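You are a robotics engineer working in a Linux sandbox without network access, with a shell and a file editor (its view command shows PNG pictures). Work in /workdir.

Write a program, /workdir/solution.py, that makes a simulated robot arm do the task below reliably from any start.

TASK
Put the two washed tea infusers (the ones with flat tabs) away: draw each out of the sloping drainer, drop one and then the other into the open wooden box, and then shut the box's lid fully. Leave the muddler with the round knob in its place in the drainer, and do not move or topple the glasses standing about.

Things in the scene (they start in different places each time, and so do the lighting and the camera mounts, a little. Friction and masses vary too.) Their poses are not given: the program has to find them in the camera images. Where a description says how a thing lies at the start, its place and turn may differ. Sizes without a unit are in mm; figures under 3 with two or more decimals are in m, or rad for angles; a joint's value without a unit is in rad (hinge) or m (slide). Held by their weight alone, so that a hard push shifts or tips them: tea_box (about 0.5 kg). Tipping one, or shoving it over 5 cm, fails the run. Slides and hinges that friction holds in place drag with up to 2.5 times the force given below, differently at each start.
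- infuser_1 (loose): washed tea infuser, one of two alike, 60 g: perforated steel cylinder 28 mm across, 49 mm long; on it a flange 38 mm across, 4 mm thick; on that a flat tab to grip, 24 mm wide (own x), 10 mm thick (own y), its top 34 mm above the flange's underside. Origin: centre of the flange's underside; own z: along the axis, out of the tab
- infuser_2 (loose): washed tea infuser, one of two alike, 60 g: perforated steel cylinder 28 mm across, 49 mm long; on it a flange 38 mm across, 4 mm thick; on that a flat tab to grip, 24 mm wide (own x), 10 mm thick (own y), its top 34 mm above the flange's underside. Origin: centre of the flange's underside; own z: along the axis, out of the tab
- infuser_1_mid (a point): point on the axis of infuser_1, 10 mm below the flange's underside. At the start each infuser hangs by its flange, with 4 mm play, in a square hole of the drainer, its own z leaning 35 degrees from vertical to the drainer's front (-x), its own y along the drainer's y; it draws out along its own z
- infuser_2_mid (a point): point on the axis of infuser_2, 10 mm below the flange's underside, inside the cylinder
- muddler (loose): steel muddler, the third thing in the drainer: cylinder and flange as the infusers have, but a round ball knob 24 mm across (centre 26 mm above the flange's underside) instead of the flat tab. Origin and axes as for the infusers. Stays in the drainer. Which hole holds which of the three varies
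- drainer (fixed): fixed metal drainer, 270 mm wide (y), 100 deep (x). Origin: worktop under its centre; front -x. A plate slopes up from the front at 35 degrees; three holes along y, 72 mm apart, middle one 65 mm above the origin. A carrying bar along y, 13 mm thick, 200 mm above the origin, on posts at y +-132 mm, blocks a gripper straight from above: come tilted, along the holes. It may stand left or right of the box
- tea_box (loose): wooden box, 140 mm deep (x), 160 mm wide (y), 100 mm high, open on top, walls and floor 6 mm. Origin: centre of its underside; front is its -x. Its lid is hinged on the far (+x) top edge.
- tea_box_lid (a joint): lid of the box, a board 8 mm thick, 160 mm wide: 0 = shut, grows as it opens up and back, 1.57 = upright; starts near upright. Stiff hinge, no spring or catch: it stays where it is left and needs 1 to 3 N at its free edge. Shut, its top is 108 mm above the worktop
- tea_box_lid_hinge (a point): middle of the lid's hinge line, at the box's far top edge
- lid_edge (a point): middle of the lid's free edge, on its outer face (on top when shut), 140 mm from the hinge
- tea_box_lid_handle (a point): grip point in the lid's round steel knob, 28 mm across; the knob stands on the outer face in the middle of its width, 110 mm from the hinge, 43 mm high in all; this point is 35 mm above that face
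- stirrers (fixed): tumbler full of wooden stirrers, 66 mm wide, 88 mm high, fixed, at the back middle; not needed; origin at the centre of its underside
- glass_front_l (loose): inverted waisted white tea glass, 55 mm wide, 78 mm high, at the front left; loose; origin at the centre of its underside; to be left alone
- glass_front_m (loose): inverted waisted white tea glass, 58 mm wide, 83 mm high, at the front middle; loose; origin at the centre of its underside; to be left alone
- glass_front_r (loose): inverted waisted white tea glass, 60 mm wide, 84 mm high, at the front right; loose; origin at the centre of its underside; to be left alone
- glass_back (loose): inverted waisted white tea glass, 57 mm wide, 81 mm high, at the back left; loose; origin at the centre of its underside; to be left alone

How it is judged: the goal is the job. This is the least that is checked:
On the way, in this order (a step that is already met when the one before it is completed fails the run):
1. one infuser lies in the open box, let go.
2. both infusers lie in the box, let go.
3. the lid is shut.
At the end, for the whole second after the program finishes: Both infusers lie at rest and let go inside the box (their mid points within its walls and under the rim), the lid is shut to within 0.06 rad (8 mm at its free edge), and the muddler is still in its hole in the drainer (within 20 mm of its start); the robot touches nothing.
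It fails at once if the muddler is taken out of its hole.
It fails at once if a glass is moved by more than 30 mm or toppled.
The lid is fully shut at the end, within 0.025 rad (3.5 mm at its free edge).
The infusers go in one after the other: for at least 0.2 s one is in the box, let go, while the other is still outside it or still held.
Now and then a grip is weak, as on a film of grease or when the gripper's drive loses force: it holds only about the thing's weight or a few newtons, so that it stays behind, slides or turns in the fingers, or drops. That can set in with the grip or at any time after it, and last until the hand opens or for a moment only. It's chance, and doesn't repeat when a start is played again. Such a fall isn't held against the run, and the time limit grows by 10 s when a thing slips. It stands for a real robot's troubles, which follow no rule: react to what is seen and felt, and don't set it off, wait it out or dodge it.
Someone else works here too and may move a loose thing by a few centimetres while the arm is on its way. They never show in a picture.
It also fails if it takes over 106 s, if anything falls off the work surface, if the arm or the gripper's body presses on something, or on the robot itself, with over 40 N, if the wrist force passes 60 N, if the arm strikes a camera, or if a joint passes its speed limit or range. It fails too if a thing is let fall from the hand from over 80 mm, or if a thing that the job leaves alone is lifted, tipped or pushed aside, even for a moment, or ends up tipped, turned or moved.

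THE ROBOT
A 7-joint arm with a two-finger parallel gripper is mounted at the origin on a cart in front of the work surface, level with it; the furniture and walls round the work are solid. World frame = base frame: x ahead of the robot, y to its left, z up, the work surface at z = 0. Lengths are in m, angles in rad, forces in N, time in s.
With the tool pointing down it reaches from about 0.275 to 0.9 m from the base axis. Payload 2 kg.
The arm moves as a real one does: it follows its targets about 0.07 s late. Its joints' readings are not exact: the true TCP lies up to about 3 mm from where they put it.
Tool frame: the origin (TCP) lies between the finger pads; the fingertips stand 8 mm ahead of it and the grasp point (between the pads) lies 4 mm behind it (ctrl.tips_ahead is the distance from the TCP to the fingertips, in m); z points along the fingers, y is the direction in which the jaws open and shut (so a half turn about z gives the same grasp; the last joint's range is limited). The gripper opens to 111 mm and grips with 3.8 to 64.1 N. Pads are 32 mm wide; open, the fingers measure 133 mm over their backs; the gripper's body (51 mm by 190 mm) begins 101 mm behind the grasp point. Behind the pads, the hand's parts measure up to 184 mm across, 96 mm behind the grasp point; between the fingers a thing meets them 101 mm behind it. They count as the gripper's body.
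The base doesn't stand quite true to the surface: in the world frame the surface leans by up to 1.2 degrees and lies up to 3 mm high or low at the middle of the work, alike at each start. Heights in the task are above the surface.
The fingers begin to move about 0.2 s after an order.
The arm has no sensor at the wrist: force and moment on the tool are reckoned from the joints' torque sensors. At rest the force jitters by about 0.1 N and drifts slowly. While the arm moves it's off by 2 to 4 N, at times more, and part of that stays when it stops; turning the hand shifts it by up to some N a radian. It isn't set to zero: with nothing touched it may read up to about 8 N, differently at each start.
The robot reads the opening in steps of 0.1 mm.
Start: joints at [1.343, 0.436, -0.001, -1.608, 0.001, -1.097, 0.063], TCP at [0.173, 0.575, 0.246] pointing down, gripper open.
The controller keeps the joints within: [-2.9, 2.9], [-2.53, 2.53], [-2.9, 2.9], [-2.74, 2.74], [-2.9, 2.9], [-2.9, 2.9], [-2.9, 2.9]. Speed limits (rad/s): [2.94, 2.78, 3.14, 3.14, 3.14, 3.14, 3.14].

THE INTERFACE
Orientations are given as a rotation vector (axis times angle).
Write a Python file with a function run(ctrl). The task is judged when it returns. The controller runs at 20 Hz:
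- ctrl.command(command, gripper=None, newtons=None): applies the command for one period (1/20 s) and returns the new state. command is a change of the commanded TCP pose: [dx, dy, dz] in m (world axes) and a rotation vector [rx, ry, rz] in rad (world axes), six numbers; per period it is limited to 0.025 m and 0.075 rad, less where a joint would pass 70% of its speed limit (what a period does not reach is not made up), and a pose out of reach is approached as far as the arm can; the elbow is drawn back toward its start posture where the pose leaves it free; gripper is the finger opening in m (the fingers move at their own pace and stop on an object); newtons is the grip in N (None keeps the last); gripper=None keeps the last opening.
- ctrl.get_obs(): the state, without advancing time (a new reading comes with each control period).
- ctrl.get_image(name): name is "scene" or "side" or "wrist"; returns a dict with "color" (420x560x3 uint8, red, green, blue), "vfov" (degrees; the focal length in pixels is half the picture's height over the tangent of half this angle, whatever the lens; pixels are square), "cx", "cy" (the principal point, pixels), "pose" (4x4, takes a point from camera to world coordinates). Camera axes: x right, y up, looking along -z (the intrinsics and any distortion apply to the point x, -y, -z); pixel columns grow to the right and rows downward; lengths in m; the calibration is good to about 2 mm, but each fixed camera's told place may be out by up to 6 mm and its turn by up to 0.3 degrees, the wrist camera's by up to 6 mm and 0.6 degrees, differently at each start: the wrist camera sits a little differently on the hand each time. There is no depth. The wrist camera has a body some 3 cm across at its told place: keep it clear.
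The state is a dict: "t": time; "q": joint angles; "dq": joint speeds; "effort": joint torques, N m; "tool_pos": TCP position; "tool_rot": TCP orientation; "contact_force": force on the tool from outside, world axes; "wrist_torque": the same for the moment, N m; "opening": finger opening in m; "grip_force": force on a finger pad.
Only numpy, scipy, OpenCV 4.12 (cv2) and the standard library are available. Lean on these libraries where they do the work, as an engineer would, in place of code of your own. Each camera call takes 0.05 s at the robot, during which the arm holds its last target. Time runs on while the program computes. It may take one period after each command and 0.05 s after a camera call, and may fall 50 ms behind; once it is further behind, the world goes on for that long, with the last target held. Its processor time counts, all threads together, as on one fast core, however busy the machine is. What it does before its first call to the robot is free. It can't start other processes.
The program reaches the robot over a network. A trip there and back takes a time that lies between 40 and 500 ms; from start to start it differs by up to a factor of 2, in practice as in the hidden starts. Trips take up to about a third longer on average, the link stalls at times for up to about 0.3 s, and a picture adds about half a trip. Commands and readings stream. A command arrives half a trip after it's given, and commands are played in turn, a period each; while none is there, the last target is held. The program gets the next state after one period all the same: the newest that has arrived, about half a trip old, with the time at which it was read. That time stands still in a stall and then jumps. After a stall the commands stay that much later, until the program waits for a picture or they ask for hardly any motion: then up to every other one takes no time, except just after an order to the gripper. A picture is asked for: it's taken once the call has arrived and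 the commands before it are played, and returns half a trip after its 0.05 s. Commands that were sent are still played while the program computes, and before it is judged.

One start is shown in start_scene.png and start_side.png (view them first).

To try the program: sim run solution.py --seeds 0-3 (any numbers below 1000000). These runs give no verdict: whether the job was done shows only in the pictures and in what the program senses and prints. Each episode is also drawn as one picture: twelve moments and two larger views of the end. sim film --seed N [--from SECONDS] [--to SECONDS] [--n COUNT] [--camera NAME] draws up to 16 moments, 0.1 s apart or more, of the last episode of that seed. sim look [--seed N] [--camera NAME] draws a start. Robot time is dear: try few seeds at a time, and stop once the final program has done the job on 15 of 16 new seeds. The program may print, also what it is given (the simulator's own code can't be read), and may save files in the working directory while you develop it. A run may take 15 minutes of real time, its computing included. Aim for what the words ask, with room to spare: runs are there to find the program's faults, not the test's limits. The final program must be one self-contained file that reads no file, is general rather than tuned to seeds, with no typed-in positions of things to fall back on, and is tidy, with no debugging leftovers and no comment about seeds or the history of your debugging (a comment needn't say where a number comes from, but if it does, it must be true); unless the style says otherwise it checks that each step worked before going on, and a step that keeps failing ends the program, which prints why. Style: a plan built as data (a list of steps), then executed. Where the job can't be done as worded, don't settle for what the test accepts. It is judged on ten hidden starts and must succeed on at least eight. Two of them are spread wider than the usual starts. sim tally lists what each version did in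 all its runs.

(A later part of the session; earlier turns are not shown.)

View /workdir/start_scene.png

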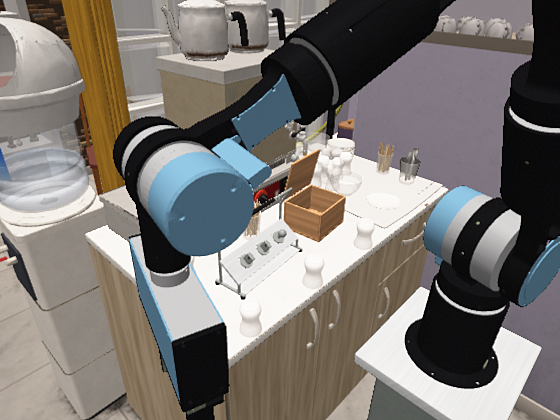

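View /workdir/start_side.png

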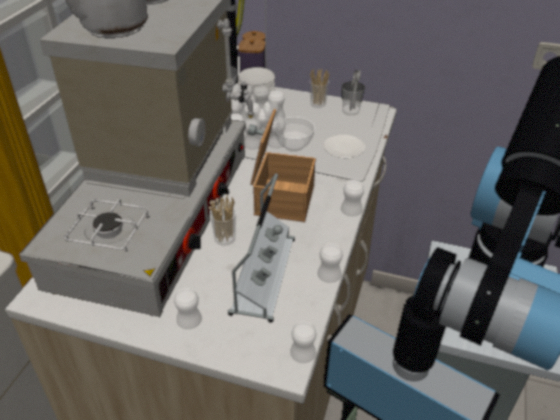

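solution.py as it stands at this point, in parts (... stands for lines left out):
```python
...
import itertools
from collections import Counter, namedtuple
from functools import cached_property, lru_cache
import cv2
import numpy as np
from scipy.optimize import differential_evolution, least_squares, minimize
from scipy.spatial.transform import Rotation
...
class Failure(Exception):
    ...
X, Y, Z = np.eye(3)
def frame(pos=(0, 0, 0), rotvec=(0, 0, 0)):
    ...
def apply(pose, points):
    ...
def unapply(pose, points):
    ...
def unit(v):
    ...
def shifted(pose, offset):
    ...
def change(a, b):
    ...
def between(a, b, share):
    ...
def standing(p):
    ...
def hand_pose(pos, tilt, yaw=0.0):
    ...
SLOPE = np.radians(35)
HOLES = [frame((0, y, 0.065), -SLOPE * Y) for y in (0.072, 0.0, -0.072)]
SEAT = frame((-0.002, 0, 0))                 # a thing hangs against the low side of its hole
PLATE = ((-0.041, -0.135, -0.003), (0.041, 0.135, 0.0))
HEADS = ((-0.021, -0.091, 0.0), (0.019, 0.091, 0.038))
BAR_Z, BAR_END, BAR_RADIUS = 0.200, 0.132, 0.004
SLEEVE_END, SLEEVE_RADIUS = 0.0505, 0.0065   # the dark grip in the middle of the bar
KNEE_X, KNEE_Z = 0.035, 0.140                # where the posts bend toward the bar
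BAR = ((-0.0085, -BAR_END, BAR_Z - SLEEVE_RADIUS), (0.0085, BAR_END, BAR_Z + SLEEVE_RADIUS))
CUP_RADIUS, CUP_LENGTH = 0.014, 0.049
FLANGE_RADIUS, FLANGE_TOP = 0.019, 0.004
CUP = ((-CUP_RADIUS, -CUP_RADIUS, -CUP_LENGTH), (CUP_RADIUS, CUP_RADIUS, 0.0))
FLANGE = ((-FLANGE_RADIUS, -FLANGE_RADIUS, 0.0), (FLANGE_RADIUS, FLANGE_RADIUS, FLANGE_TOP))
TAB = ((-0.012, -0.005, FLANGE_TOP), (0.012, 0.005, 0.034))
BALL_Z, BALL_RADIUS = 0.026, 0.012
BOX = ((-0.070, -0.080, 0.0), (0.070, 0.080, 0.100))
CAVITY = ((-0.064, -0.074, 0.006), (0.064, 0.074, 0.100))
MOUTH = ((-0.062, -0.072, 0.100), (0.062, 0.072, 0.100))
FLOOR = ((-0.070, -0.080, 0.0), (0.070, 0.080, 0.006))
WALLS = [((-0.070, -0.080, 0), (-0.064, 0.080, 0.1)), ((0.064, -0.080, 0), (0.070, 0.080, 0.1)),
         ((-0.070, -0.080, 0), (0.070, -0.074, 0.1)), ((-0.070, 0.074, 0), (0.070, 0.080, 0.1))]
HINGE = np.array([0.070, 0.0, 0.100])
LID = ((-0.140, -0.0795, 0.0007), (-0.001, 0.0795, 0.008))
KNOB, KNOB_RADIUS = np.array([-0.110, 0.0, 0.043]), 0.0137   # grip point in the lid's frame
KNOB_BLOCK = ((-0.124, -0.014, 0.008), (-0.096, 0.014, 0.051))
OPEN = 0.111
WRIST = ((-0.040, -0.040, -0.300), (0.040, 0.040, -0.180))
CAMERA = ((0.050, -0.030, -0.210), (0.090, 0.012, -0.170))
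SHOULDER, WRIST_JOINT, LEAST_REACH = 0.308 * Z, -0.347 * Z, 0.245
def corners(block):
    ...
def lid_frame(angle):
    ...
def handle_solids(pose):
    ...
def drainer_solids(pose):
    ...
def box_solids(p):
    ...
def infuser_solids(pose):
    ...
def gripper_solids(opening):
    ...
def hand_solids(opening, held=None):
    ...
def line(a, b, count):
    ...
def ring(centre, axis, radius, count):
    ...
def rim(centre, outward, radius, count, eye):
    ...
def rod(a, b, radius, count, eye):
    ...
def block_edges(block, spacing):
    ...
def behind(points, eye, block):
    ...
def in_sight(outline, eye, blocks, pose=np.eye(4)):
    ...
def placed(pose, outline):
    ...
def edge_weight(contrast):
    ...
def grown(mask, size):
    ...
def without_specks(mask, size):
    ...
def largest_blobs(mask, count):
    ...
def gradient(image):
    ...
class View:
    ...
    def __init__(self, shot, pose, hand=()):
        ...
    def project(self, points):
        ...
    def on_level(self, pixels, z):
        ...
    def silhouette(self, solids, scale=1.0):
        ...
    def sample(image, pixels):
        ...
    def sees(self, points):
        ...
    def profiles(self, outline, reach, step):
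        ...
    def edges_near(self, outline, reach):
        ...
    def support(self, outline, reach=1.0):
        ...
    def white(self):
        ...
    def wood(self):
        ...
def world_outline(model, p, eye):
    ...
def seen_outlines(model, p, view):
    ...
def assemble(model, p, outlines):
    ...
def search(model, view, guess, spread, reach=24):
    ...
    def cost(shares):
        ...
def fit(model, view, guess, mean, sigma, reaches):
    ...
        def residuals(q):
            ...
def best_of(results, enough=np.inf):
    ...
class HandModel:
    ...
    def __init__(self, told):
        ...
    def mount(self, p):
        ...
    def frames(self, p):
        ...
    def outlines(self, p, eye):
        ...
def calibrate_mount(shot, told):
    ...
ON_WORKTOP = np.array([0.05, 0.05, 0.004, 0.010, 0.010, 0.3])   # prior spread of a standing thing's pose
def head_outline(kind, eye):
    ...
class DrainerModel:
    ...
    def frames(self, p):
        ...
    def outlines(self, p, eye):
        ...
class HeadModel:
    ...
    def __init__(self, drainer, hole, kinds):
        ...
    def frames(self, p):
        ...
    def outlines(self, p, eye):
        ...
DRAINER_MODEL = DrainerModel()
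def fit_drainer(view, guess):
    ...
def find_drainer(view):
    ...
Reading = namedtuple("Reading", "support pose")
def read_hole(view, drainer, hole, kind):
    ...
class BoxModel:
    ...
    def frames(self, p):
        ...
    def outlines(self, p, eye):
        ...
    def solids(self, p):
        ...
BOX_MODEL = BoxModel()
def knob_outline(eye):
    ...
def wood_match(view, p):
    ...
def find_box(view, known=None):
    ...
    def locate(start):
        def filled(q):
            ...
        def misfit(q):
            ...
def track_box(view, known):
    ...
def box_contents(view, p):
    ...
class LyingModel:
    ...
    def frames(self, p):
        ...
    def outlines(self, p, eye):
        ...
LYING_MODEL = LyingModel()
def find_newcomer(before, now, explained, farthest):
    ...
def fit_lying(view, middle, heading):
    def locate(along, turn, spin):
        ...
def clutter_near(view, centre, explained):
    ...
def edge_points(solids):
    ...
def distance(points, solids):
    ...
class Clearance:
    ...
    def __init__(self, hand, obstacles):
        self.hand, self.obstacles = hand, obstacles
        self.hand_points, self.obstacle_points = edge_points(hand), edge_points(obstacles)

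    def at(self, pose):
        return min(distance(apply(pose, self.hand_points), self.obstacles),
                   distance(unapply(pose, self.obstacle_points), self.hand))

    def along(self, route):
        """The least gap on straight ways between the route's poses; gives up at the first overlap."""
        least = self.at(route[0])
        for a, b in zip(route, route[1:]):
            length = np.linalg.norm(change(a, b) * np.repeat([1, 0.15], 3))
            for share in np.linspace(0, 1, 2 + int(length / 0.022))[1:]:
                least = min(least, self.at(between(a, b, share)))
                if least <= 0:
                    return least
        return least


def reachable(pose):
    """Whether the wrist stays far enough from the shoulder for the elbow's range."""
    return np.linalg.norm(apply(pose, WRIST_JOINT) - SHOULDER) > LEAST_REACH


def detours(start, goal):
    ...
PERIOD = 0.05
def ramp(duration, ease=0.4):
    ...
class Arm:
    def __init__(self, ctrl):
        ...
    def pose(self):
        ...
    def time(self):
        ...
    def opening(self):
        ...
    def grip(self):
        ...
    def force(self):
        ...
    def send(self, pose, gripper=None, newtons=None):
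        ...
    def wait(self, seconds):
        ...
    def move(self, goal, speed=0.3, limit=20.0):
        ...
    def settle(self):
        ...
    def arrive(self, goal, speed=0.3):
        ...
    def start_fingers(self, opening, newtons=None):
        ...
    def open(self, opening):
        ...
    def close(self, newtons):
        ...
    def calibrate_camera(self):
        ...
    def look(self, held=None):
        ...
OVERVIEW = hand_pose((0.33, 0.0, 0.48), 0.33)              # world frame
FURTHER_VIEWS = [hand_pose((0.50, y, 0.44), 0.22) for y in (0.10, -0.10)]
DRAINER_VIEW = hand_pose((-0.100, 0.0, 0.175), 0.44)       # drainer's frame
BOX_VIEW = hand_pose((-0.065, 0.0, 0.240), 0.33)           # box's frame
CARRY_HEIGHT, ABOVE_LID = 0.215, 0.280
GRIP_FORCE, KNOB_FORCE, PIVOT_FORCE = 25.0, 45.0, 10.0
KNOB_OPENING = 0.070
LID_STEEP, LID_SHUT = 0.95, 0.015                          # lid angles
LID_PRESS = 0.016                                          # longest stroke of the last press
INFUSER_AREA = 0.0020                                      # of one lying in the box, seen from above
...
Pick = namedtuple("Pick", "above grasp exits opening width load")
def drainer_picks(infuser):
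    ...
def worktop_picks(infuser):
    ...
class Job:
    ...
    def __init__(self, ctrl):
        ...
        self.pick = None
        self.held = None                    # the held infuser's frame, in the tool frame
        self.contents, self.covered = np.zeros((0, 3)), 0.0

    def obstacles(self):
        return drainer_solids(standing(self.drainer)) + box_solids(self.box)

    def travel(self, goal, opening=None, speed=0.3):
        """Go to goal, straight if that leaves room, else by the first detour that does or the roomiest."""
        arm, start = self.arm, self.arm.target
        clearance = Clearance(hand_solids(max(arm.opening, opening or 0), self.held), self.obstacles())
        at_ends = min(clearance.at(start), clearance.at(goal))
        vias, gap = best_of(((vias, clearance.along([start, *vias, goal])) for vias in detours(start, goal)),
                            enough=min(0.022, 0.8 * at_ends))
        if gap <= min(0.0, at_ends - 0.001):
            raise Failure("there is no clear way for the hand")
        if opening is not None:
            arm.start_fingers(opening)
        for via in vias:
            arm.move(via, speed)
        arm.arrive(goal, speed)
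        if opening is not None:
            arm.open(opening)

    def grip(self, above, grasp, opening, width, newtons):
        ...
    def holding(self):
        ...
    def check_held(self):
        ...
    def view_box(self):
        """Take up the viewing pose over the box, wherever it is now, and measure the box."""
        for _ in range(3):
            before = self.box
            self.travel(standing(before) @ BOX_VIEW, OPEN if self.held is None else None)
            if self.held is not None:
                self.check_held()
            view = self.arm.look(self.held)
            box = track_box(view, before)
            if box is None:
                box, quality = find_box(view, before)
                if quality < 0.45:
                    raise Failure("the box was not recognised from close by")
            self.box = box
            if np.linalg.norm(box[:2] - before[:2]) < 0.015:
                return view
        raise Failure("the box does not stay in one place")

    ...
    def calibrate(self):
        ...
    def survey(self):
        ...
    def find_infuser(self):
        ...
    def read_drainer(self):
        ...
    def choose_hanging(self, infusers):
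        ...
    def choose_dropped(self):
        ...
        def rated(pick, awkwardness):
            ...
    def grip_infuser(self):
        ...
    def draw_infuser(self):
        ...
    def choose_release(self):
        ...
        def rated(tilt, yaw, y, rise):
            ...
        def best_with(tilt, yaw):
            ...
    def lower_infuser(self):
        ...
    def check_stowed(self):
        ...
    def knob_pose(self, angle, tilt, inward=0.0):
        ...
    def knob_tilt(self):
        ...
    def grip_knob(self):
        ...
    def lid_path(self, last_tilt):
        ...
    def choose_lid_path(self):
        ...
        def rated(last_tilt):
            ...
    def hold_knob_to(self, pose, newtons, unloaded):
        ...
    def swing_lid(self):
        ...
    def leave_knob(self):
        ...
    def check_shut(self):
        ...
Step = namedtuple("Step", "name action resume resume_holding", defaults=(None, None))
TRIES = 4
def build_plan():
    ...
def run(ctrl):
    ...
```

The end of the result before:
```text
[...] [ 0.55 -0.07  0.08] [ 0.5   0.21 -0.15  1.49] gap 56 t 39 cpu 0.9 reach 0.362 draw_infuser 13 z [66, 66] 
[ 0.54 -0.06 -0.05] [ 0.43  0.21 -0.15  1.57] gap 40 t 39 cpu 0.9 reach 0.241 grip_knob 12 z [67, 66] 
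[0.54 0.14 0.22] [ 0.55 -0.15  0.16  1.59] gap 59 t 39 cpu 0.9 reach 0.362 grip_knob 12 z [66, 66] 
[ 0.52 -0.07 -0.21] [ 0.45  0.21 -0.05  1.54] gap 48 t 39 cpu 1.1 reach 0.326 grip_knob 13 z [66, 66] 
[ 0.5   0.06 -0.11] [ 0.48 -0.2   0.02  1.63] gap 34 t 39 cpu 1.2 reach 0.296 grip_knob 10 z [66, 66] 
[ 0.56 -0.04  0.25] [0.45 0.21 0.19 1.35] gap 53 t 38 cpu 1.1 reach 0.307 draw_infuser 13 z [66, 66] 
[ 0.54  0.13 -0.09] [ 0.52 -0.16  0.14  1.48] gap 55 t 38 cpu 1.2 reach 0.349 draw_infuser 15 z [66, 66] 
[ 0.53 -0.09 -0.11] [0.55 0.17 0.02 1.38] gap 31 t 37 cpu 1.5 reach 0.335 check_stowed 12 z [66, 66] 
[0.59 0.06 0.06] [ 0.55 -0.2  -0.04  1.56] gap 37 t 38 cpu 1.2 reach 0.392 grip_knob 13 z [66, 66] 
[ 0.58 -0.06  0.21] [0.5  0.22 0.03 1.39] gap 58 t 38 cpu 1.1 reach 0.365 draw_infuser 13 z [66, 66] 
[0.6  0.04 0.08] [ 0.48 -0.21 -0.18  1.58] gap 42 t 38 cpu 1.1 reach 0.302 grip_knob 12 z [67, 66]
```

```bash
cd /workdir; python3 - <<'E'
s=open('solution.py').read()
def cut(a,b,new):
    global s
    i=s.index(a);j=s.index(b,i);s=s[:i]+new+s[j:]
cut("    def travel(self","        if opening is not None:\n            arm.start",'''    def travel(self, goal, opening=None, speed=0.3, leeway=0.0):
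        """Go to goal, straight if that leaves room, else by the first detour that does or the roomiest.

        The way is chosen as if the lid might stand `leeway` nearer, since the box may have been moved.
        """
        arm, start = self.arm, self.arm.target
        hand, lid = hand_solids(max(arm.opening, opening or 0), self.held), BOX_MODEL.frames(self.box)[1]
        shifts = leeway * np.array([(-1, -1, 0), (-1, 1, 0)]) if leeway else []
        wary = Clearance(hand, self.obstacles() + [(shifted(lid, shift), LID) for shift in shifts])
        vias, _ = best_of(((vias, wary.along([start, *vias, goal])) for vias in detours(start, goal)),
                          enough=min(0.022, 0.8 * wary.at(start), 0.8 * wary.at(goal)))
        clearance = Clearance(hand, self.obstacles())
        if clearance.along([start, *vias, goal]) < min(0.0, clearance.at(start)):
            raise Failure("there is no clear way for the hand")
''')
s=s.replace("OPEN if self.held is None else None)","OPEN if self.held is None else None, leeway=0.02)")
cut("    def along(self","def reachable",'''    def along(self, route):
        """The least gap on straight ways between the route's poses."""
        poses = route[:1]
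        for a, b in zip(route, route[1:]):
            length = np.linalg.norm(change(a, b) * np.repeat([1, 0.15], 3))
            poses += [between(a, b, share) for share in np.linspace(0, 1, 2 + int(length / 0.022))[1:]]
        return min(map(self.at, poses))


''')
open('solution.py','w').write(s)
E
for k in 0 1 2 3; do OMP_NUM_THREADS=1 OPENBLAS_NUM_THREADS=1 python3 dev/mock.py 1$k 8 > data/o$k.txt & done; wait; cat data/o[0-3].txt | cut -c50-
mk(){ (cat solution.py; echo "DROP=$1"; cat dev/wrap.py) > dev/try$1.py; }; mk 0; sim run dev/try0.py --seeds 15,20,42,45
```

```text
 58 t 38 cpu 1.1 reach 0.313 draw_infuser 13 z [66, 66] 
 58 t 39 cpu 1.5 reach 0.356 draw_infuser 13 z [66, 66] 
 40 t 40 cpu 2.0 reach 0.314 lower_infuser 14 z [66, 66] 
 46 t 39 cpu 1.6 reach 0.348 draw_infuser 13 z [67, 66] 
 11 t 38 cpu 1.0 reach 0.296 check_stowed 11 z [66, 66] 
t 41 cpu 2.4 reach 0.293 lower_infuser 12 z [66, 66] 
 t 39 cpu 1.2 reach 0.323 grip_knob 10 z [66, 66] 
 22 t 39 cpu 1.4 reach 0.377 grip_knob 13 z [66, 66] 
 t 39 cpu 1.3 reach 0.352 grip_knob 12 z [66, 66] 
 31 t 40 cpu 2.6 reach 0.298 check_stowed 13 z [66, 66] 
t 39 cpu 1.4 reach 0.267 draw_infuser 13 z [66, 66] 
 20 t 40 cpu 1.8 reach 0.311 draw_infuser 13 z [66, 66] 
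t 37 cpu 1.1 reach 0.290 draw_infuser 13 z [66, 66] 
 19 t 39 cpu 1.1 reach 0.284 grip_knob 14 z [66, 66] 
 37 t 38 cpu 1.3 reach 0.350 draw_infuser 13 z [66, 66] 
 t 40 cpu 1.7 reach 0.277 draw_infuser 0 z [62, 66] 
 t 6 cpu 0.4 reach 0.388 find_infuser 76 z [] {'failed: there is no room to grip the infuser'}
t 42 cpu 3.8 reach 0.314 draw_infuser 13 z [66, 66] 
 t 39 cpu 1.6 reach 0.311 grip_knob 12 z [66, 66] 
 t 39 cpu 1.2 reach 0.347 grip_knob 10 z [66, 66] 
 39 t 39 cpu 1.5 reach 0.277 draw_infuser 13 z [67, 66] 
 t 38 cpu 1.4 reach 0.397 grip_knob 16 z [66, 66] 
 t 37 cpu 1.2 reach 0.290 draw_infuser 13 z [66, 66] 
 18 t 39 cpu 1.3 reach 0.364 grip_knob 12 z [66, 66] 
 59 t 39 cpu 1.4 reach 0.283 lower_infuser 13 z [66, 66] 
 t 39 cpu 1.6 reach 0.253 draw_infuser 13 z [67, 66] 
 35 t 39 cpu 1.4 reach 0.324 draw_infuser 13 z [66, 66] 
 41 t 38 cpu 1.3 reach 0.310 grip_knob 16 z [66, 66] 
 t 38 cpu 1.4 reach 0.337 draw_infuser 13 z [66, 66] 
 15 t 41 cpu 4.7 reach 0.286 check_stowed 10 z [66, 66] 
 35 t 40 cpu 1.5 reach 0.275 lower_infuser 15 z [66, 66] 
 17 t 38 cpu 1.1 reach 0.327 draw_infuser 13 z [66, 66] 
seed 15: ran (62.11 s, 2.02 s of it while the program computed)
  peaks (forces smoothed over 0.04 s; joint_speed as a share of its limit): {'wrist_N': 20.05, 'joint_speed': 0.7}
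  printed:
      0.0 s  calibrate the wrist camera
      0.1 s  survey the worktop
             drainer at [ 0.573 -0.15 ], box at [0.433 0.137]
      4.2 s  find the first infuser
      9.9 s  grip the first infuser
     12.2 s  draw out the first infuser
     14.3 s  carry the first infuser
     17.6 s  lower the first infuser
     23.1 s  see the first infuser in the box
             steel covers 19 cm2 of the box's floor
     26.9 s  find the second infuser
     31.8 s  grip the second infuser
     33.9 s  draw out the second infuser
     35.9 s  carry the second infuser
     39.4 s  lower the second infuser
     44.9 s  see the second infuser in the box
             steel covers 36 cm2 of the box's floor
     46.8 s  grip the knob
     52.1 s  swing the lid
     58.5 s  see the lid shut
             lid at -0.002 rad, box at [0.436 0.136]
     60.6 s  done
    saved 10
seed 20: stopped at 39.68 s: the arm or the gripper's body pressed on something with over 40 N (arm forearm on wall_shelf_c0) (39.68 s, 2.06 s of it while the program computed)
  peaks (forces smoothed over 0.04 s; joint_speed as a share of its limit): {'wrist_N': 5.42, 'joint_speed': 0.75}; upsets: ['tea_box was moved 26 mm at 8.9 s']
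  printed:
      0.0 s  calibrate the wrist camera
      0.1 s  survey the worktop
             drainer at [0.506 0.194], box at [ 0.433 -0.083]
      3.8 s  find the first infuser
     11.3 s  grip the first infuser
     13.3 s  draw out the first infuser
     15.4 s  carry the first infuser
     20.0 s  lower the first infuser
     25.6 s  see the first infuser in the box
             steel covers 18 cm2 of the box's floor
     27.3 s  find the second infuser
     33.2 s  grip the second infuser
     35.5 s  draw out the second infuser
     37.5 s  carry the second infuser
    saved 7
seed 42: ran (57.39 s, 1.72 s of it while the program computed)
  peaks (forces smoothed over 0.04 s; joint_speed as a share of its limit): {'wrist_N': 22.45, 'joint_speed': 0.7}
  printed:
      0.0 s  calibrate the wrist camera
      0.1 s  survey the worktop
             drainer at [ 0.549 -0.113], box at [0.434 0.124]
      3.8 s  find the first infuser
      9.4 s  grip the first infuser
     11.6 s  draw out the first infuser
     13.6 s  carry the first infuser
     15.9 s  lower the first infuser
     21.6 s  see the first infuser in the box
             steel covers 17 cm2 of the box's floor
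     23.7 s  find the second infuser
     28.1 s  grip the second infuser
     30.4 s  draw out the second infuser
     32.5 s  carry the second infuser
     35.3 s  lower the second infuser
     40.6 s  see the second infuser in the box
             steel covers 35 cm2 of the box's floor
     42.2 s  grip the knob
     47.5 s  swing the lid
     54.0 s  see the lid shut
             lid at -0.002 rad, box at [0.437 0.123]
     55.9 s  done
    saved 9
seed 45: ran (57.89 s, 1.83 s of it while the program computed)
  peaks (forces smoothed over 0.04 s; joint_speed as a share of its limit): {'wrist_N': 17.76, 'joint_speed': 0.67}
  printed:
      0.0 s  calibrate the wrist camera
      0.1 s  survey the worktop
             drainer at [ 0.553 -0.073], box at [0.525 0.184]
      4.0 s  find the first infuser
      9.3 s  grip the first infuser
     11.8 s  draw out the first infuser
     13.8 s  carry the first infuser
     16.2 s  lower the first infuser
     21.9 s  see the first infuser in the box
             steel covers 17 cm2 of the box's floor
     23.5 s  find the second infuser
     27.9 s  grip the second infuser
     30.0 s  draw out the second infuser
     32.1 s  carry the second infuser
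     34.9 s  lower the second infuser
     40.4 s  see the second infuser in the box
             steel covers 36 cm2 of the box's floor
     42.8 s  grip the knob
     48.1 s  swing the lid
     54.7 s  see the lid shut
             lid at -0.003 rad, box at [0.53  0.181]
     56.4 s  done
    saved 8
seed 15 drawn, picture: /workdir/pics/film_14_15.png
seed 20 drawn, picture: /workdir/pics/film_14_20.png
seed 42 drawn, picture: /workdir/pics/film_14_42.png
seed 45 drawn, picture: /workdir/pics/film_14_45.png
4 run
```

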